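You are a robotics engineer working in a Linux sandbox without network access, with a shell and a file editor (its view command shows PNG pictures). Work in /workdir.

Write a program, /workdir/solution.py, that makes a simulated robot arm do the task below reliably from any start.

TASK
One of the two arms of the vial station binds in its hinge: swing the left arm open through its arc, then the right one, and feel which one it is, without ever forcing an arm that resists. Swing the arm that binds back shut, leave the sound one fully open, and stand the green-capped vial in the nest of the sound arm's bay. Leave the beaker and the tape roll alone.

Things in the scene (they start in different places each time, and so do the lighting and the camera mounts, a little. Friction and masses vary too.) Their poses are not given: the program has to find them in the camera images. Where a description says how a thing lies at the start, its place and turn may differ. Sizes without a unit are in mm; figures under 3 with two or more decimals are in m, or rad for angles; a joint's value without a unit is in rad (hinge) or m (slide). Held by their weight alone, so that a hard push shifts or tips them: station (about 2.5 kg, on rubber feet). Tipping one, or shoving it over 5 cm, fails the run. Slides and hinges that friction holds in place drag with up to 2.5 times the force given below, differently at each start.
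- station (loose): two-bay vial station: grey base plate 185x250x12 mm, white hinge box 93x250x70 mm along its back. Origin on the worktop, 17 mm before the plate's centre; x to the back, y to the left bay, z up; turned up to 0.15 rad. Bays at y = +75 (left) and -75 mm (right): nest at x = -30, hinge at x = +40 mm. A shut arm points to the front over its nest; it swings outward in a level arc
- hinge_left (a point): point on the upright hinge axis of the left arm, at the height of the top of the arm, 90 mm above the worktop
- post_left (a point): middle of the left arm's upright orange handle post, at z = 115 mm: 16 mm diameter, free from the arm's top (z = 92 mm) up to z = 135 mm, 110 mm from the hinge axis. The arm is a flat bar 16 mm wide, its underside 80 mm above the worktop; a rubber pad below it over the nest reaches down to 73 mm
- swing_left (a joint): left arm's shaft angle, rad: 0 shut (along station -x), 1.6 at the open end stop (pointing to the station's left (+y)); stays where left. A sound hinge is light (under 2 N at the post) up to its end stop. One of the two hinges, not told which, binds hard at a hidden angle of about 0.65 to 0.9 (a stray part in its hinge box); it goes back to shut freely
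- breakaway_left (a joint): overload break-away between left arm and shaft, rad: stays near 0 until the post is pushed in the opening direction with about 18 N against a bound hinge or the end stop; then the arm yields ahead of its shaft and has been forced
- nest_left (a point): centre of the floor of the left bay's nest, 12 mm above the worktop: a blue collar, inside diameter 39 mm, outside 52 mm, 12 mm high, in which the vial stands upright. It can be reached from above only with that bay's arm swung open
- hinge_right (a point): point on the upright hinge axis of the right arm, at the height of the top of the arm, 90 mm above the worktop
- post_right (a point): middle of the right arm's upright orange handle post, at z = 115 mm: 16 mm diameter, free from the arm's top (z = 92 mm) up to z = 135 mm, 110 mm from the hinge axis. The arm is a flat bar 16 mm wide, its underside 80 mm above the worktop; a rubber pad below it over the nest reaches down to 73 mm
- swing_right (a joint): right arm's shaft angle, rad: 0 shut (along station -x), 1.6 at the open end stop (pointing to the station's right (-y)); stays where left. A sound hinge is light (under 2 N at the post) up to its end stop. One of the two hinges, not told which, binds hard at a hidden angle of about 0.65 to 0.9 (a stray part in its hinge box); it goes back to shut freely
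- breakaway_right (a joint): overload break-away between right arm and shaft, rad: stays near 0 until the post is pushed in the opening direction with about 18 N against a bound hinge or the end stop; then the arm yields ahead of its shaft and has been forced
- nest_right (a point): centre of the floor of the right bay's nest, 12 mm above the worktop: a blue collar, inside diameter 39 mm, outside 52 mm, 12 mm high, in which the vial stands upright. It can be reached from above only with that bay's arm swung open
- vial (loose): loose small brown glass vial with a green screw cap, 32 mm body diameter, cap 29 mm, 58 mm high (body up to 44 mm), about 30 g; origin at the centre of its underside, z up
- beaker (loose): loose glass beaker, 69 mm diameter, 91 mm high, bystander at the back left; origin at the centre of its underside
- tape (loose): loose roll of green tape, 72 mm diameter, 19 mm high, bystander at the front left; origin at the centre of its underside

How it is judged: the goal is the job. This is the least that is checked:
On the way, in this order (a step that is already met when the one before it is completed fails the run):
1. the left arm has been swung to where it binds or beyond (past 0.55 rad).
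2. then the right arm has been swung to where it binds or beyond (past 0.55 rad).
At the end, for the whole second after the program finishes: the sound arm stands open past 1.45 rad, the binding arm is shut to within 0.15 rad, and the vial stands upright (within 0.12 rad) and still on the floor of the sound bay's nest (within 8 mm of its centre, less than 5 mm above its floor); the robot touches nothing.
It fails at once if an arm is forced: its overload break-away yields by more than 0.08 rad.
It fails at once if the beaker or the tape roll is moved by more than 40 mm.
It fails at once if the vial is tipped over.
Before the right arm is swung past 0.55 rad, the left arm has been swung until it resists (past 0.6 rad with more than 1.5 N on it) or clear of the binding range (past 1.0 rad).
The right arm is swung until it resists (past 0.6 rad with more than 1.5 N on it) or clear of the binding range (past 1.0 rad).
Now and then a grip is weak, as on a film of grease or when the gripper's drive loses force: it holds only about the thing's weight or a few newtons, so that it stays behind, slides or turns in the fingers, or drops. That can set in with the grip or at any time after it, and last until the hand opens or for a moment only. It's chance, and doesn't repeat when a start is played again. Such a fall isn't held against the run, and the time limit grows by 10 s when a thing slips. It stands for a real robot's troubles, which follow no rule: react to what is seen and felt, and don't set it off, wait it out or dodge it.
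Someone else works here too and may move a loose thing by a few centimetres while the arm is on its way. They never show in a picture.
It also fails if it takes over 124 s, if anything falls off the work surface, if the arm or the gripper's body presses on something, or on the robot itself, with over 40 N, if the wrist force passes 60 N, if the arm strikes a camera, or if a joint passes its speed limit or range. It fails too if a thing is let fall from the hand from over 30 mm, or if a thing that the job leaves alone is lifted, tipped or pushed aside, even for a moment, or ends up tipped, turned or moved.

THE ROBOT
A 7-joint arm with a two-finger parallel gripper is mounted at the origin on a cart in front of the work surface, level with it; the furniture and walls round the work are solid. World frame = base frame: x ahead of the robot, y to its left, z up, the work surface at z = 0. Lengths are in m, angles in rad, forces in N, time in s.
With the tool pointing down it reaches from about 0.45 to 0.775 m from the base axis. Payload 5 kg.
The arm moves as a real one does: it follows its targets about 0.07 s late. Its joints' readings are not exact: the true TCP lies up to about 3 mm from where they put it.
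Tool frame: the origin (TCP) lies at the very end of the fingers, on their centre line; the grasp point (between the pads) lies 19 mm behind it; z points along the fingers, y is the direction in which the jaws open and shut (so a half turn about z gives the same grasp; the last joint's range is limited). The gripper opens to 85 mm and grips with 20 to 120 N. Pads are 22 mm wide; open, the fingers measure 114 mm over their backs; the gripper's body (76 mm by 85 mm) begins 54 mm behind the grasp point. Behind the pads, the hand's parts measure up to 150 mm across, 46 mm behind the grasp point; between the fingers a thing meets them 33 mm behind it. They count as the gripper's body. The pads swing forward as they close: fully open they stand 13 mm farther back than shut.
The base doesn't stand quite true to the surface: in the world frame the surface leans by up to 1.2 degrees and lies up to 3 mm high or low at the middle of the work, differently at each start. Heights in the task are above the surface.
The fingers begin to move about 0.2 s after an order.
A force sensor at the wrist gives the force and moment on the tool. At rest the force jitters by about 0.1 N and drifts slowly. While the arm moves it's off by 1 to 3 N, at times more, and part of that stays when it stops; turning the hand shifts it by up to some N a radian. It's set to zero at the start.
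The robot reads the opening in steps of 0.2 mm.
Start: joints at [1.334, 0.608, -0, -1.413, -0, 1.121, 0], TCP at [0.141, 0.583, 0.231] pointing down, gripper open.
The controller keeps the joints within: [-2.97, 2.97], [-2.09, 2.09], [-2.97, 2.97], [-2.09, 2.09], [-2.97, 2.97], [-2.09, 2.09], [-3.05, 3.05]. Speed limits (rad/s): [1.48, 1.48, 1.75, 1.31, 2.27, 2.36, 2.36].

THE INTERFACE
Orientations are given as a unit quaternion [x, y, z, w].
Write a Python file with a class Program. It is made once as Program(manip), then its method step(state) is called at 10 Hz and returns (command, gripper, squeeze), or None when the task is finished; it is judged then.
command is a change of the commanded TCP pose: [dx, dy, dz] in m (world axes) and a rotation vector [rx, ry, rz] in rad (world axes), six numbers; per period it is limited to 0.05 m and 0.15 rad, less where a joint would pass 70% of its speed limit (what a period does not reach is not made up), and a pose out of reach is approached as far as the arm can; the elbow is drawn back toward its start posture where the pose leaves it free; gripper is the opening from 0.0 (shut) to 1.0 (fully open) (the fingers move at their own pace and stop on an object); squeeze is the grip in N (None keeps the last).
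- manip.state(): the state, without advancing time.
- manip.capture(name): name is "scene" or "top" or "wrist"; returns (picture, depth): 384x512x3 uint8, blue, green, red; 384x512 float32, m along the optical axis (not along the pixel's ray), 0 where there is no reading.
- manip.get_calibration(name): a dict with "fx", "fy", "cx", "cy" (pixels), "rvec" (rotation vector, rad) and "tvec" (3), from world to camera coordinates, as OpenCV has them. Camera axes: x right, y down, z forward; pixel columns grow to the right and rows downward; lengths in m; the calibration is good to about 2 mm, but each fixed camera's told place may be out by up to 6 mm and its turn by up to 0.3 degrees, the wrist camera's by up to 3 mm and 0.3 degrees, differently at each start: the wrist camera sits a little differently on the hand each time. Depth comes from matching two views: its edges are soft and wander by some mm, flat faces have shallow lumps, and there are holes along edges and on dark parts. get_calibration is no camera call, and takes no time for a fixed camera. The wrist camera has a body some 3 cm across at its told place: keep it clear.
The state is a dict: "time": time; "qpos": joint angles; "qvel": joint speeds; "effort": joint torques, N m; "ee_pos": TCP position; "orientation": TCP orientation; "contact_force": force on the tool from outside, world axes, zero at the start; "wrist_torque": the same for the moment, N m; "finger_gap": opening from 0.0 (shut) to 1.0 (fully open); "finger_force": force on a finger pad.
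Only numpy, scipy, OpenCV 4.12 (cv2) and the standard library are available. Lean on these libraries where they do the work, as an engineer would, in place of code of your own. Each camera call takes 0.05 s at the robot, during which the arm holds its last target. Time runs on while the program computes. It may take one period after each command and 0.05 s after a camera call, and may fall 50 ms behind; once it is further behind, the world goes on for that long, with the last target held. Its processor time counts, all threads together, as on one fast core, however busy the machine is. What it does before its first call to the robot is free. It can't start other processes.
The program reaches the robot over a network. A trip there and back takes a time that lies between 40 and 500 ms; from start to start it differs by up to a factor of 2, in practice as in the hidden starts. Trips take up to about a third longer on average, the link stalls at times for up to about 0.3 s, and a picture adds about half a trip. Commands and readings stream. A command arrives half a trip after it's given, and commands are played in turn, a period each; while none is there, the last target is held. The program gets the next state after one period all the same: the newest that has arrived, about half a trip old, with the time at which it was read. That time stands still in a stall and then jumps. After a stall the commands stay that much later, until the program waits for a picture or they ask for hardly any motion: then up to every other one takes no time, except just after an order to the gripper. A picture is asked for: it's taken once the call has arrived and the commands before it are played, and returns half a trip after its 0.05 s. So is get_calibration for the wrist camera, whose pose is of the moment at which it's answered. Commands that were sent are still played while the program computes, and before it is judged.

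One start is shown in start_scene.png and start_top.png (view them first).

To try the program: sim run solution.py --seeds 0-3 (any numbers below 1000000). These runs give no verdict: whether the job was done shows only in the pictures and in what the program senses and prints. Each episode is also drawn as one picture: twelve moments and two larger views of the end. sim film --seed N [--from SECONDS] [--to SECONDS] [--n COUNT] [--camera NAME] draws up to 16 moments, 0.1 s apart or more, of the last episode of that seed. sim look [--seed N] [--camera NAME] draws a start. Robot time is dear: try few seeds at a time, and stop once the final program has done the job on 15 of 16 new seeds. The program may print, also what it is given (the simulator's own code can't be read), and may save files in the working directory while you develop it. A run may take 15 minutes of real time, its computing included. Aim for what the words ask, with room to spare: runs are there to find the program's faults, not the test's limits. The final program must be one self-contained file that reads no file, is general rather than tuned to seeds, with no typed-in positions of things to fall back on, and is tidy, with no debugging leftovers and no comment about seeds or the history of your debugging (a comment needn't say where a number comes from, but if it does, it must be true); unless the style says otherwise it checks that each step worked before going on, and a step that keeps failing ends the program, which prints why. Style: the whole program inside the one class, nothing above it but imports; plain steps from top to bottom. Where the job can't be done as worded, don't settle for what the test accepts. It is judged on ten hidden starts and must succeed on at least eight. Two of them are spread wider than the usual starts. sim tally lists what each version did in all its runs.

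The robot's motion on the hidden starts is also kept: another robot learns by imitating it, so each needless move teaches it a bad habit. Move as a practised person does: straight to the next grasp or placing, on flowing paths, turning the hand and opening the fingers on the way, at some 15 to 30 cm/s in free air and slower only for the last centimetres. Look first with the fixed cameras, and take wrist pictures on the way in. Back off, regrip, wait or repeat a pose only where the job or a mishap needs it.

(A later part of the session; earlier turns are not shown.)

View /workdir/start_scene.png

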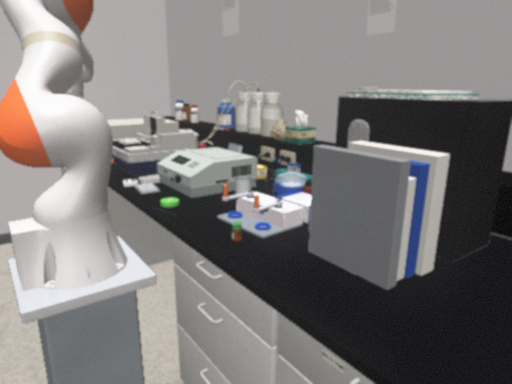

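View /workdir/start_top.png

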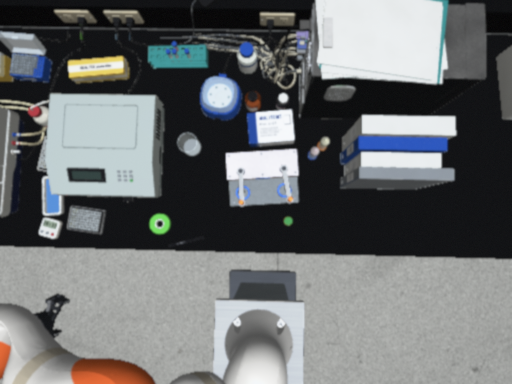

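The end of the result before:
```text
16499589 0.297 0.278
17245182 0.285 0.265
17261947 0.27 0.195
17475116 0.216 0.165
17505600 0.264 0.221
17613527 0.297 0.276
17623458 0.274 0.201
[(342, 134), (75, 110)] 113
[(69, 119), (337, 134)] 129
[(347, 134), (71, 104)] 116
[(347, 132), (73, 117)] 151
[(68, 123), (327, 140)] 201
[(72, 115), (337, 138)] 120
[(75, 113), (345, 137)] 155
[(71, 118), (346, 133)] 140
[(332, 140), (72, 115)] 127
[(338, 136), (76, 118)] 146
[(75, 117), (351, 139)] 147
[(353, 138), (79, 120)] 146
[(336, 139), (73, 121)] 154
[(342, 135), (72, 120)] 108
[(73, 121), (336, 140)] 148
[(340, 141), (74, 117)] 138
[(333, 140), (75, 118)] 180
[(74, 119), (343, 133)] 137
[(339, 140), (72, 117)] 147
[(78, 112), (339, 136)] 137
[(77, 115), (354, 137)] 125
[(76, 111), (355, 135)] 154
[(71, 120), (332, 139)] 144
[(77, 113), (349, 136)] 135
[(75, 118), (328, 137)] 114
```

```bash
cd /workdir; sim run solution.py --seeds 100-107
```

```text
seed 100: ran (43.63 s, 0.14 s of it while the program computed)
  peaks (forces smoothed over 0.04 s; joint_speed as a share of its limit): {'wrist_N': 9.15, 'joint_speed': 0.48}
  printed:
    The left arm binds at 0.75 rad.
    The right arm is sound.
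    Done: the left arm binds and is shut, the vial is in the right nest.
seed 101: ran (46.02 s, 0.08 s of it while the program computed)
  peaks (forces smoothed over 0.04 s; joint_speed as a share of its limit): {'wrist_N': 10.08, 'joint_speed': 0.47}
  printed:
    The left arm binds at 0.74 rad.
    The right arm is sound.
    Done: the left arm binds and is shut, the vial is in the right nest.
seed 102: ran (38.21 s, 0.11 s of it while the program computed)
  peaks (forces smoothed over 0.04 s; joint_speed as a share of its limit): {'wrist_N': 7.32, 'joint_speed': 0.45}; upsets: ['vial was moved 26 mm at 17.6 s']
  printed:
    The left arm binds at 0.74 rad.
    The right arm is sound.
    Done: the left arm binds and is shut, the vial is in the right nest.
seed 103: ran (45.51 s, 0.13 s of it while the program computed)
  peaks (forces smoothed over 0.04 s; joint_speed as a share of its limit): {'wrist_N': 8.67, 'joint_speed': 0.47}; upsets: ['vial was moved 18 mm at 34.2 s']
  printed:
    The left arm binds at 0.76 rad.
    The right arm is sound.
    Done: the left arm binds and is shut, the vial is in the right nest.
seed 104: ran (44.14 s, 0.09 s of it while the program computed)
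  peaks (forces smoothed over 0.04 s; joint_speed as a share of its limit): {'wrist_N': 9.64, 'joint_speed': 0.51}
  printed:
    The left arm is sound.
    The right arm binds at 0.80 rad.
    The grip on the vial has gone weak.
    Done: the right arm binds and is shut, the vial is in the left nest.
seed 105: ran (47.09 s, 0.08 s of it while the program computed)
  peaks (forces smoothed over 0.04 s; joint_speed as a share of its limit): {'wrist_N': 11.59, 'joint_speed': 0.51}; upsets: ['vial was moved 29 mm at 23.2 s']
  printed:
    The left arm is sound.
    The right arm binds at 0.75 rad.
    Done: the right arm binds and is shut, the vial is in the left nest.
seed 106: ran (41.24 s, 0.09 s of it while the program computed)
  peaks (forces smoothed over 0.04 s; joint_speed as a share of its limit): {'wrist_N': 11.46, 'joint_speed': 0.5}
  printed:
    The left arm is sound.
    The right arm binds at 0.75 rad.
    Done: the right arm binds and is shut, the vial is in the left nest.
seed 107: ran (48.49 s, 0.11 s of it while the program computed)
  peaks (forces smoothed over 0.04 s; joint_speed as a share of its limit): {'wrist_N': 11.37, 'joint_speed': 0.52}
  printed:
    The left arm is sound.
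    The right arm binds at 0.75 rad.
    Done: the right arm binds and is shut, the vial is in the left nest.
seed 100 drawn, picture: /workdir/pics/film_43_100.png
seed 101 drawn, picture: /workdir/pics/film_43_101.png
seed 102 drawn, picture: /workdir/pics/film_43_102.png
seed 103 drawn, picture: /workdir/pics/film_43_103.png
seed 104 drawn, picture: /workdir/pics/film_43_104.png
seed 105 drawn, picture: /workdir/pics/film_43_105.png
seed 106 drawn, picture: /workdir/pics/film_43_106.png
seed 107 drawn, picture: /workdir/pics/film_43_107.png
8 run
```

```bash
cd /workdir; cat > ends.py <<'E'
import cv2,glob,sys,numpy as np
c=[]
for s in range(int(sys.argv[1]),int(sys.argv[2])+1):
    f=sorted(glob.glob(f'pics/film_*_{s}.png'))[-1];i=cv2.imread(f)
    i=np.hstack([cv2.resize(i[675:,:600],(400,300)),cv2.resize(i[790:1000,720:1060],(486,300))]);cv2.putText(i,str(s),(10,290),0,.8,(0,255,255),2);c.append(i)
cv2.imwrite('a.png',np.vstack([np.hstack(c[k:k+2]) for k in range(0,len(c),2)]))
E
python3 ends.py 100 107; sim film --seed 104 --from 31 --to 44 --n 16 --camera wrist
```

View /workdir/a.png

```text
picture: /workdir/pics/part_0_104.png
```

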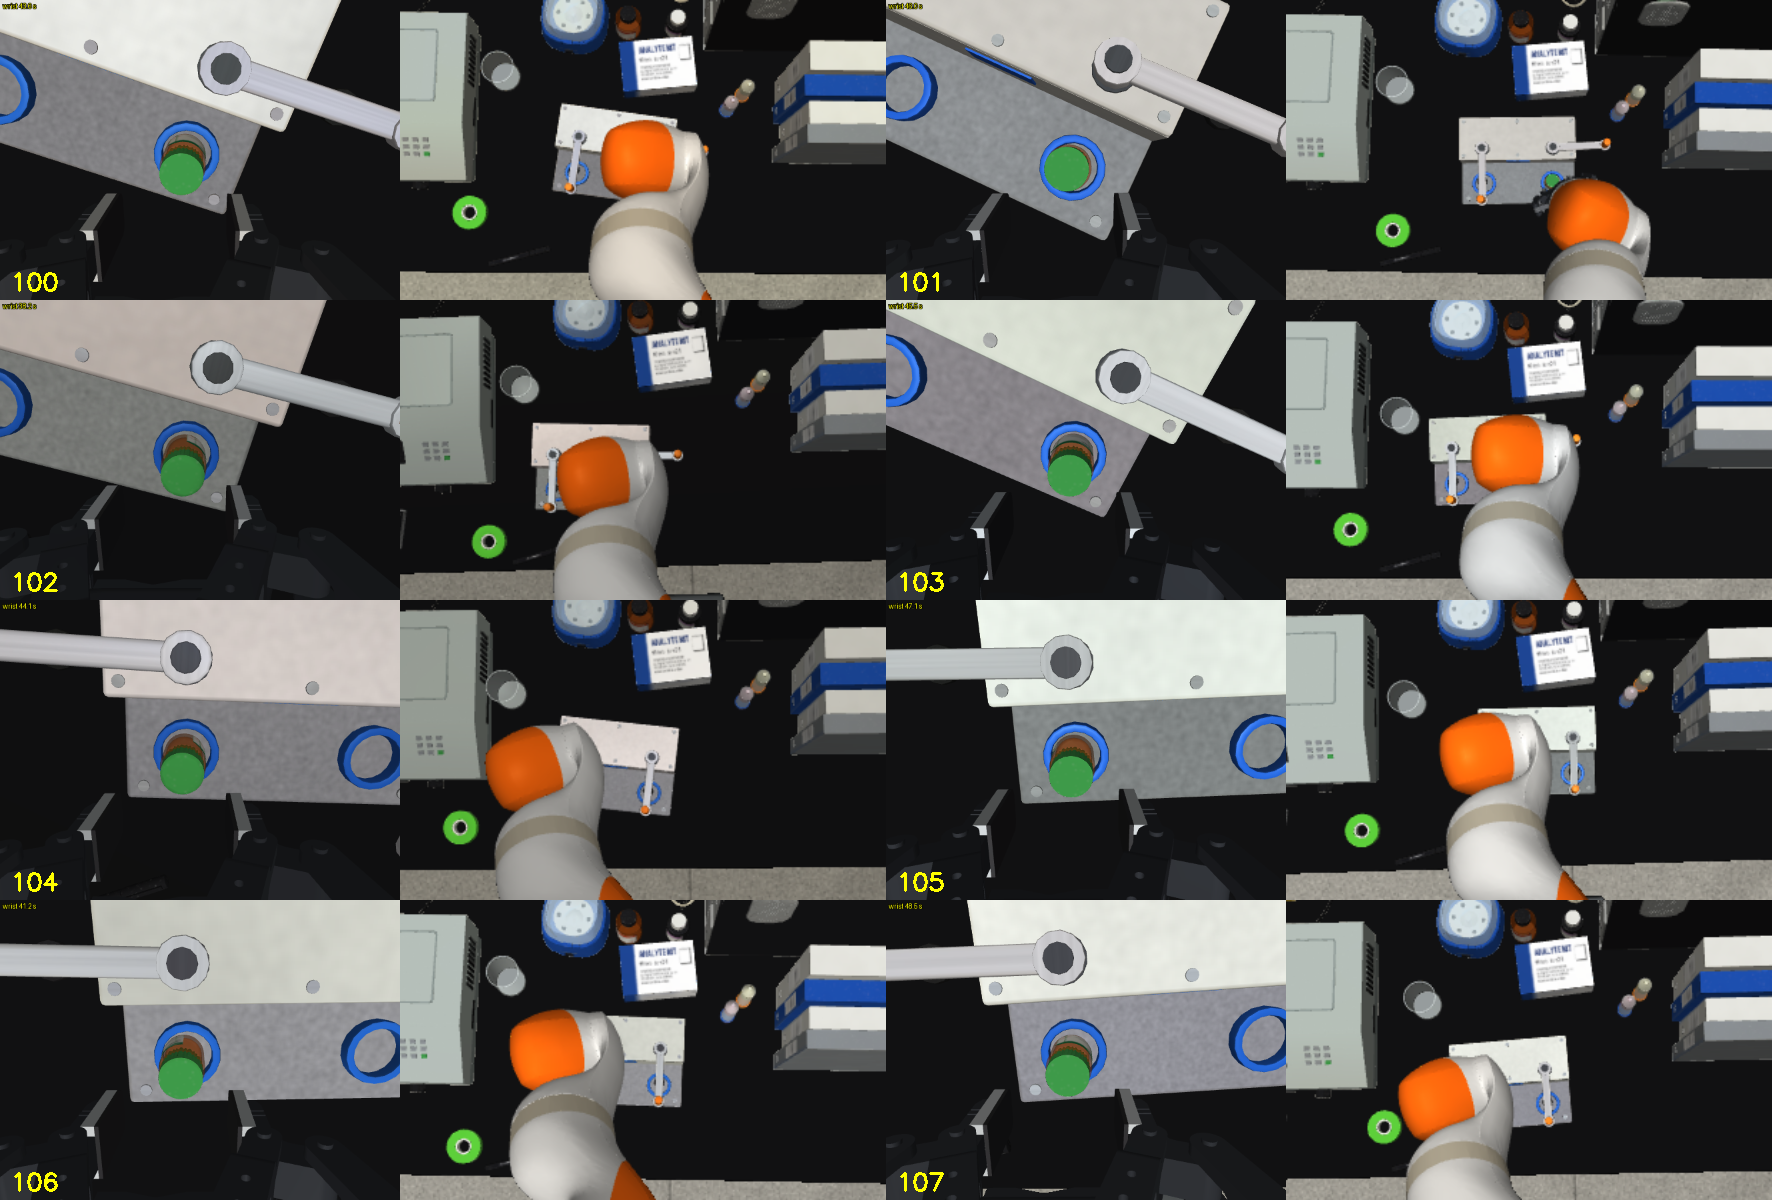

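```bash
cd /workdir; sim run solution.py --seeds 108-115 | grep -v drawn; python3 ends.py 108 115
```

View /workdir/a.png

View /workdir/pics/part_0_104.png

```text
seed 108: ran (41.91 s, 0.13 s of it while the program computed)
  peaks (forces smoothed over 0.04 s; joint_speed as a share of its limit): {'wrist_N': 9.58, 'joint_speed': 0.46}; upsets: ['vial was moved 27 mm at 17.0 s']
  printed:
    The left arm binds at 0.74 rad.
    The right arm is sound.
    Done: the left arm binds and is shut, the vial is in the right nest.
seed 109: ran (38.85 s, 0.3 s of it while the program computed)
  peaks (forces smoothed over 0.04 s; joint_speed as a share of its limit): {'wrist_N': 8.26, 'joint_speed': 0.47}
  printed:
    The left arm binds at 0.75 rad.
    The right arm is sound.
    Done: the left arm binds and is shut, the vial is in the right nest.
seed 110: ran (38.15 s, 0.17 s of it while the program computed)
  peaks (forces smoothed over 0.04 s; joint_speed as a share of its limit): {'wrist_N': 9.23, 'joint_speed': 0.5}
  printed:
    The left arm is sound.
    The right arm binds at 0.77 rad.
    Done: the right arm binds and is shut, the vial is in the left nest.
seed 111: ran (43.69 s, 0.19 s of it while the program computed)
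  peaks (forces smoothed over 0.04 s; joint_speed as a share of its limit): {'wrist_N': 9.29, 'joint_speed': 0.48}
  printed:
    The left arm binds at 0.74 rad.
    The right arm is sound.
    Done: the left arm binds and is shut, the vial is in the right nest.
seed 112: ran (43.35 s, 0.05 s of it while the program computed)
  peaks (forces smoothed over 0.04 s; joint_speed as a share of its limit): {'wrist_N': 9.03, 'joint_speed': 0.46}
  printed:
    The left arm binds at 0.75 rad.
    The right arm is sound.
    Done: the left arm binds and is shut, the vial is in the right nest.
seed 113: ran (43.21 s, 0.05 s of it while the program computed)
  peaks (forces smoothed over 0.04 s; joint_speed as a share of its limit): {'wrist_N': 9.11, 'joint_speed': 0.5}
  printed:
    The left arm binds at 0.73 rad.
    The right arm is sound.
    Done: the left arm binds and is shut, the vial is in the right nest.
seed 114: ran (38.26 s, 0.14 s of it while the program computed)
  peaks (forces smoothed over 0.04 s; joint_speed as a share of its limit): {'wrist_N': 8.43, 'joint_speed': 0.51}
  printed:
    The left arm is sound.
    The right arm binds at 0.74 rad.
    Done: the right arm binds and is shut, the vial is in the left nest.
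seed 115: ran (37.68 s, 0.12 s of it while the program computed)
  peaks (forces smoothed over 0.04 s; joint_speed as a share of its limit): {'wrist_N': 9.51, 'joint_speed': 0.44}
  printed:
    The left arm binds at 0.73 rad.
    The right arm is sound.
    Done: the left arm binds and is shut, the vial is in the right nest.
8 run
```

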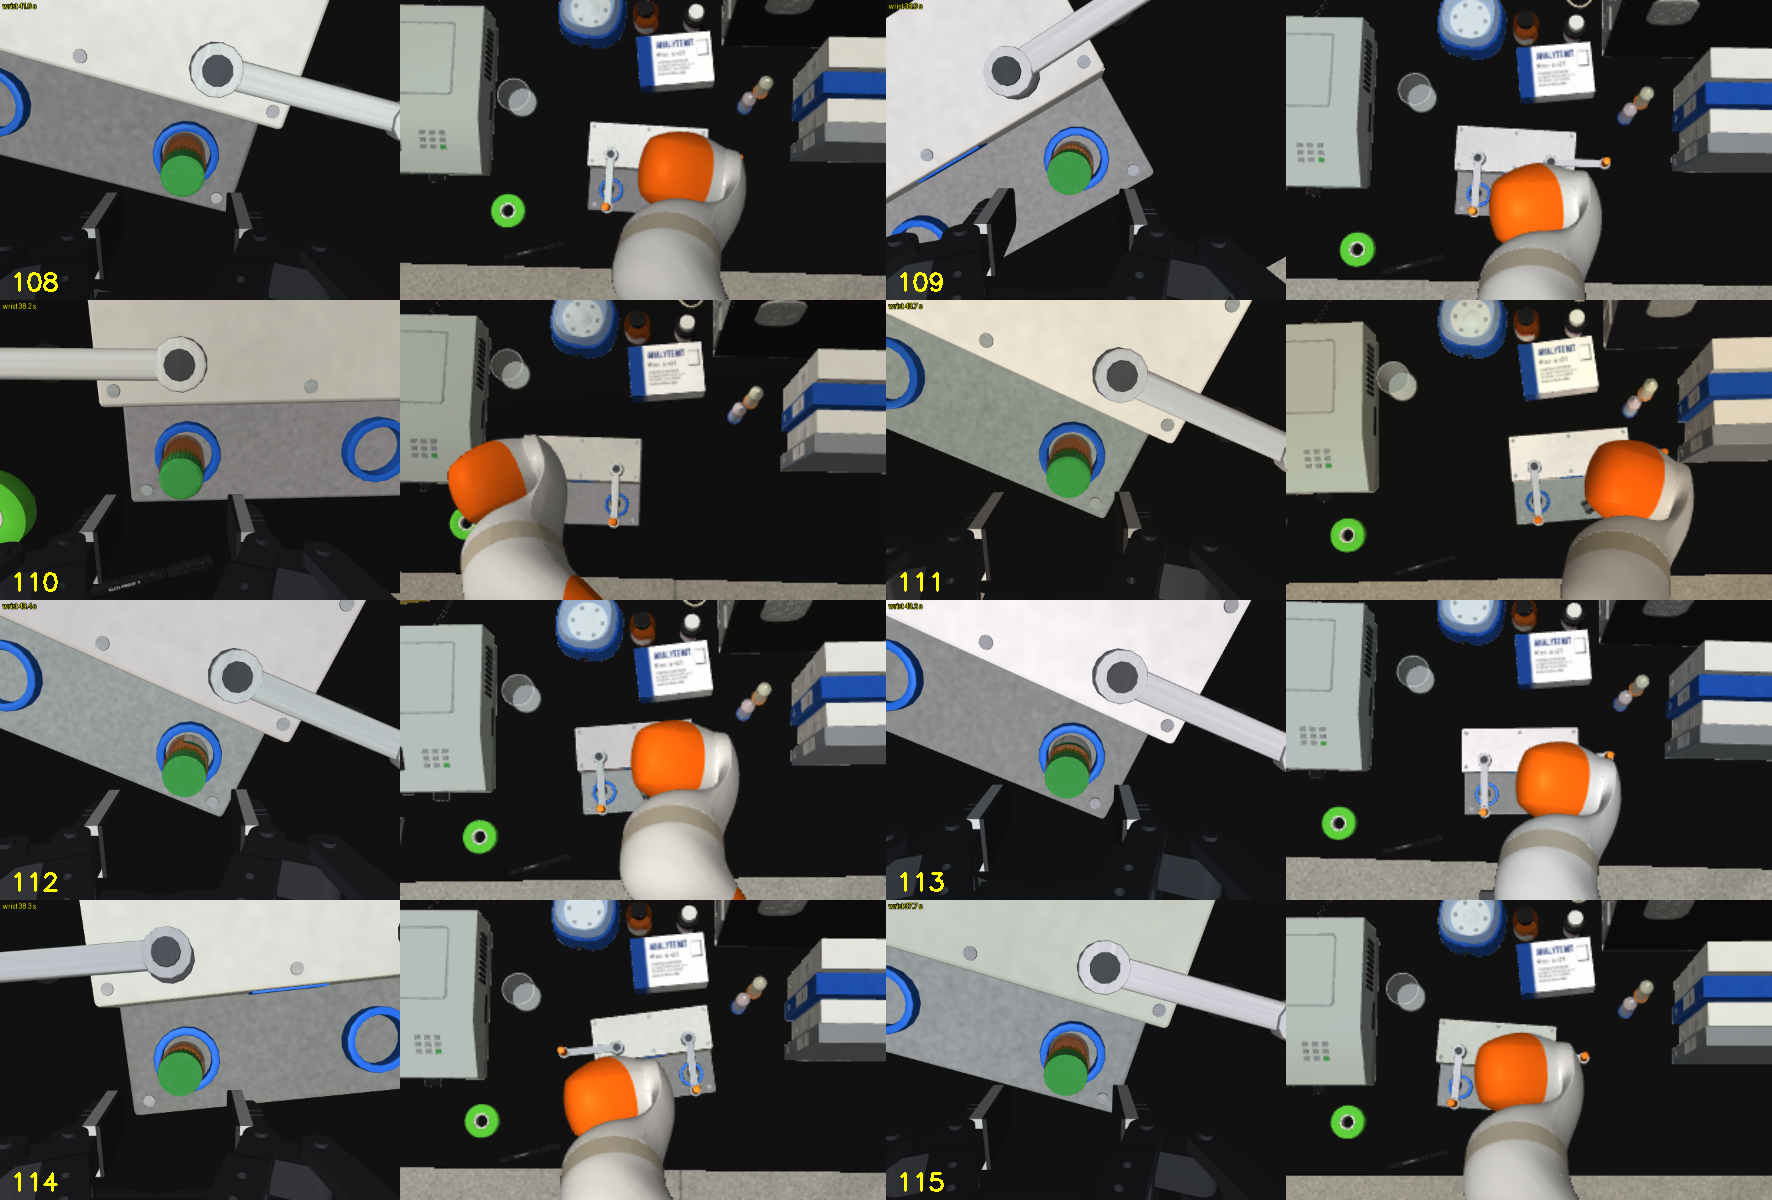

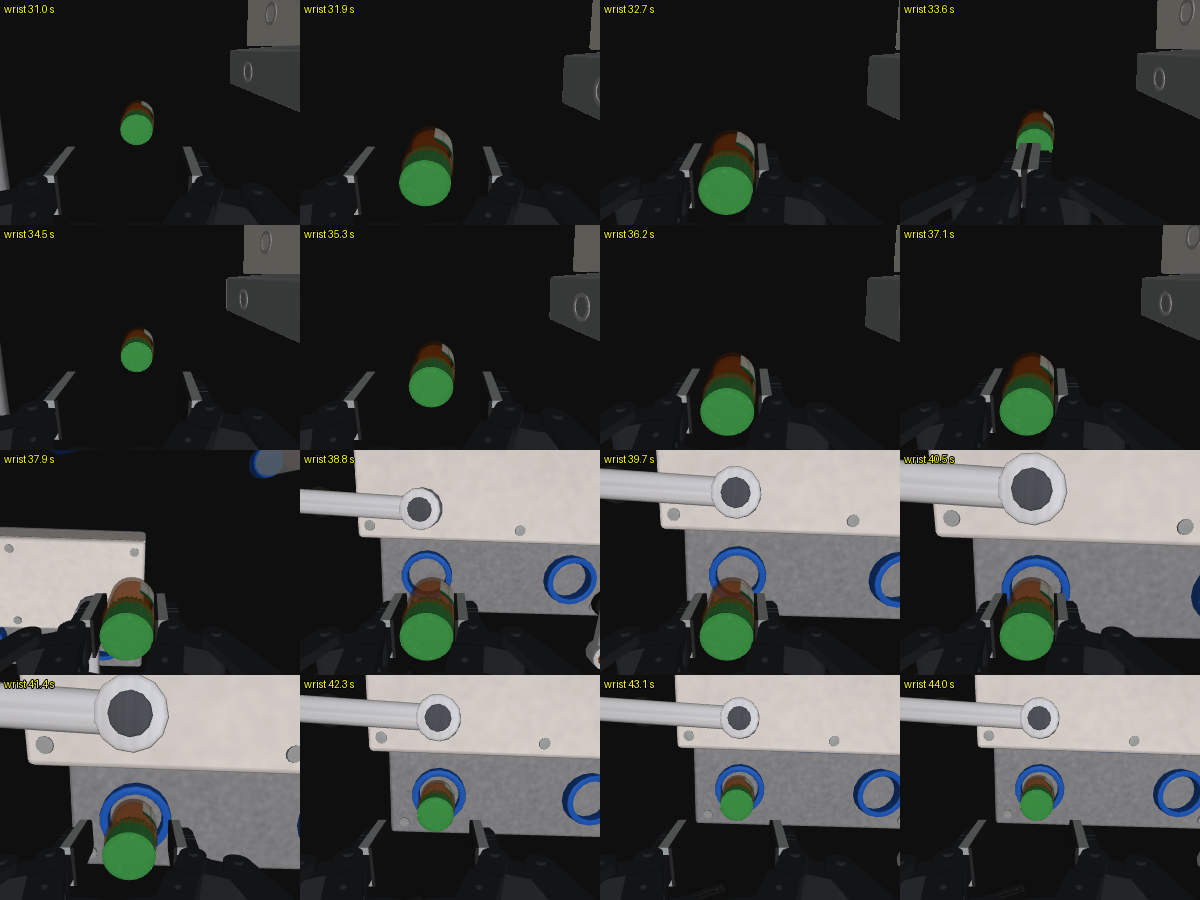

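```bash
cd /workdir; grep -n "print(\|open(\|seed" solution.py; sim tally
```

```text
65:            print("Stopped:", error)
81:            print("The open right arm bars the way to the vial.")
88:        print(f"Done: the {self.NAME[-sound]} arm binds and is shut, the vial is in the {self.NAME[sound]} nest.")
112:                    print(f"The {self.NAME[bay]} arm", f"binds at {self.swing[bay]:.2f} rad." if binds else "is sound.")
121:            print(f"The {self.NAME[bay]} arm wasn't felt to reach its stop.")
199:        print("The vial stands too near the end of the right arm's arc and is moved aside.")
273:        print("The grip on the vial is weak or has missed.")
313:            print("The vial met something on its way down.")
328:            print("The vial has slipped from the fingers.")
335:        print("The grip on the vial has gone weak.")
747:                print("The hand met something on its way in.")
version 1, probe.py: 6 runs, on seeds 0-5; peak wrist force 0 N, highest fall 0 mm, largest shift of a thing to be left alone 0 mm
version 2, probe2.py: 2 runs, on seeds 3-4; peak wrist force 3 N, highest fall 0 mm, largest shift of a thing to be left alone 0 mm
version 3, t.py: 2 runs, on seeds 3-4; peak wrist force 13 N, highest fall 0 mm, largest shift of a thing to be left alone 2 mm
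version 4, t.py: 2 runs, on seeds 3-4; peak wrist force 11 N, highest fall 0 mm, largest shift of a thing to be left alone 3 mm
version 5, t.py: 8 runs, on seeds 10-17; peak wrist force 55 N, highest fall 0 mm, largest shift of a thing to be left alone 7 mm
version 6, t.py: 13 runs, on seeds 13-25; peak wrist force 13 N, highest fall 3 mm, largest shift of a thing to be left alone 6 mm
version 7, t.py: 1 runs, on seeds 18; peak wrist force 9 N, highest fall 1 mm, largest shift of a thing to be left alone 3 mm
version 8, t2.py: 1 runs, on seeds 21; peak wrist force 11 N, highest fall 0 mm, largest shift of a thing to be left alone 2 mm
version 9, solution.py as it stands: 16 runs, on seeds 100-115; peak wrist force 12 N, highest fall 1 mm, largest shift of a thing to be left alone 6 mm
```

```bash
cd /workdir; for s in $(seq 100 115); do sim film --seed $s --from 0 --to 60 --n 2 --camera top | awk -v s=$s '{print s,$2}'; done > films.txt; python3 - <<'E'
import cv2,numpy as np
T=[]
for l in open('films.txt'):
    s,f=l.split();i=cv2.imread(f)
    if not T: print(i.shape)
    T.append(i)
cv2.imwrite('b.png',T[1])
E
```

View /workdir/b.png

```text
(450, 1200, 3)
```

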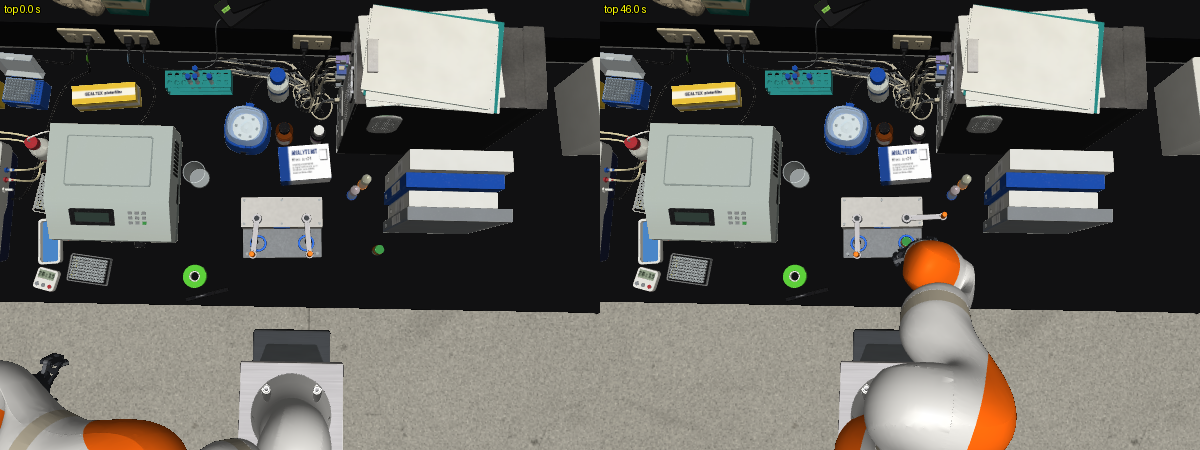

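```bash
cd /workdir; python3 - <<'E'
import cv2,numpy as np
T=[]
for l in open('films.txt'):
    s,f=l.split();i=cv2.imread(f);a,b=i[:,:600],i[:,600:]
    d=cv2.absdiff(a,b).max(2);o=(a*.35).astype('u1');o[d>25]=(0,0,255)
    o=cv2.resize(o[135:315,150:400],None,fx=1.8,fy=1.8,interpolation=cv2.INTER_NEAREST);cv2.putText(o,s,(5,20),0,.7,(0,255,255),2);T.append(o)
cv2.imwrite('b.png',np.vstack([np.hstack(T[k:k+4]) for k in range(0,16,4)]))
E
```

View /workdir/b.png

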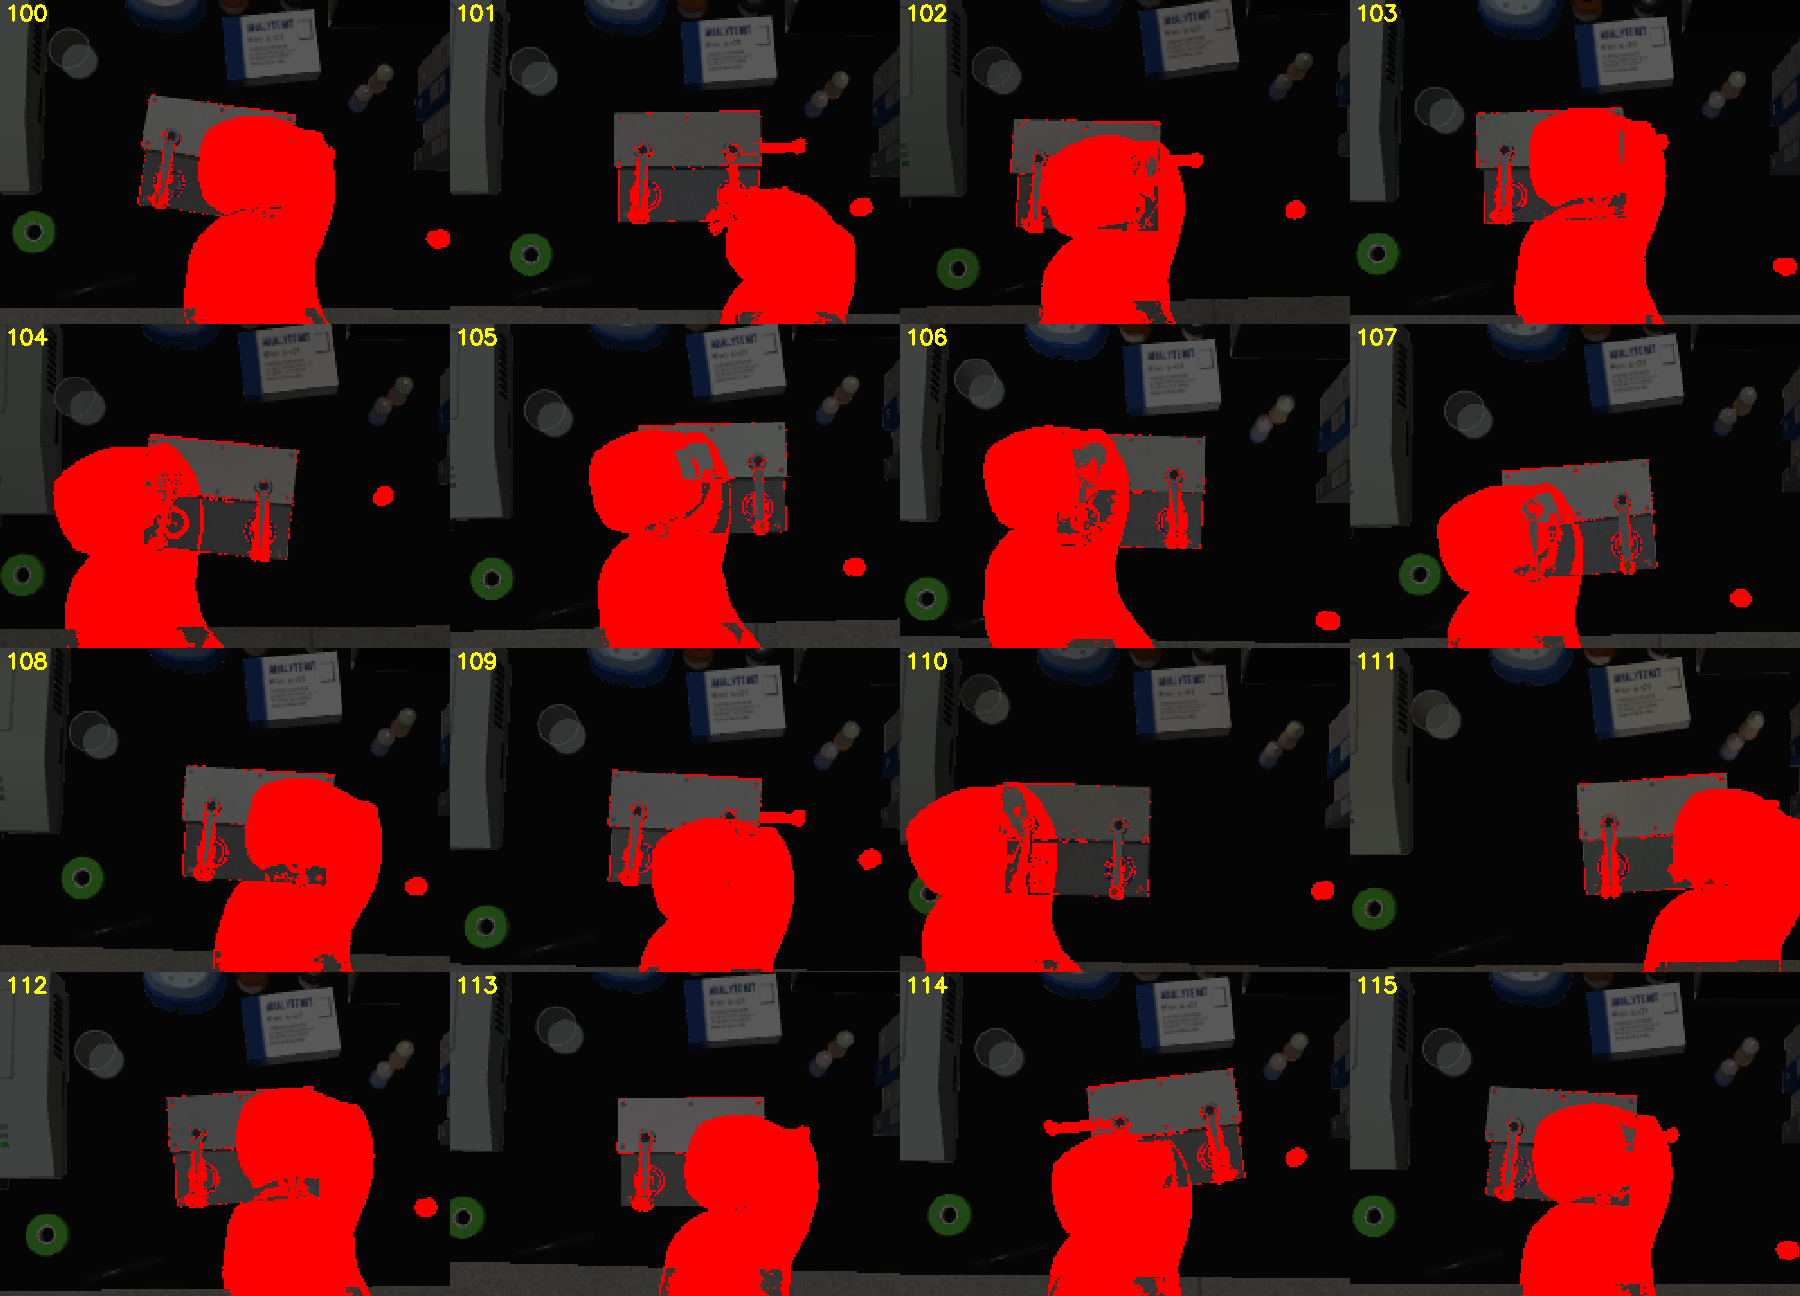

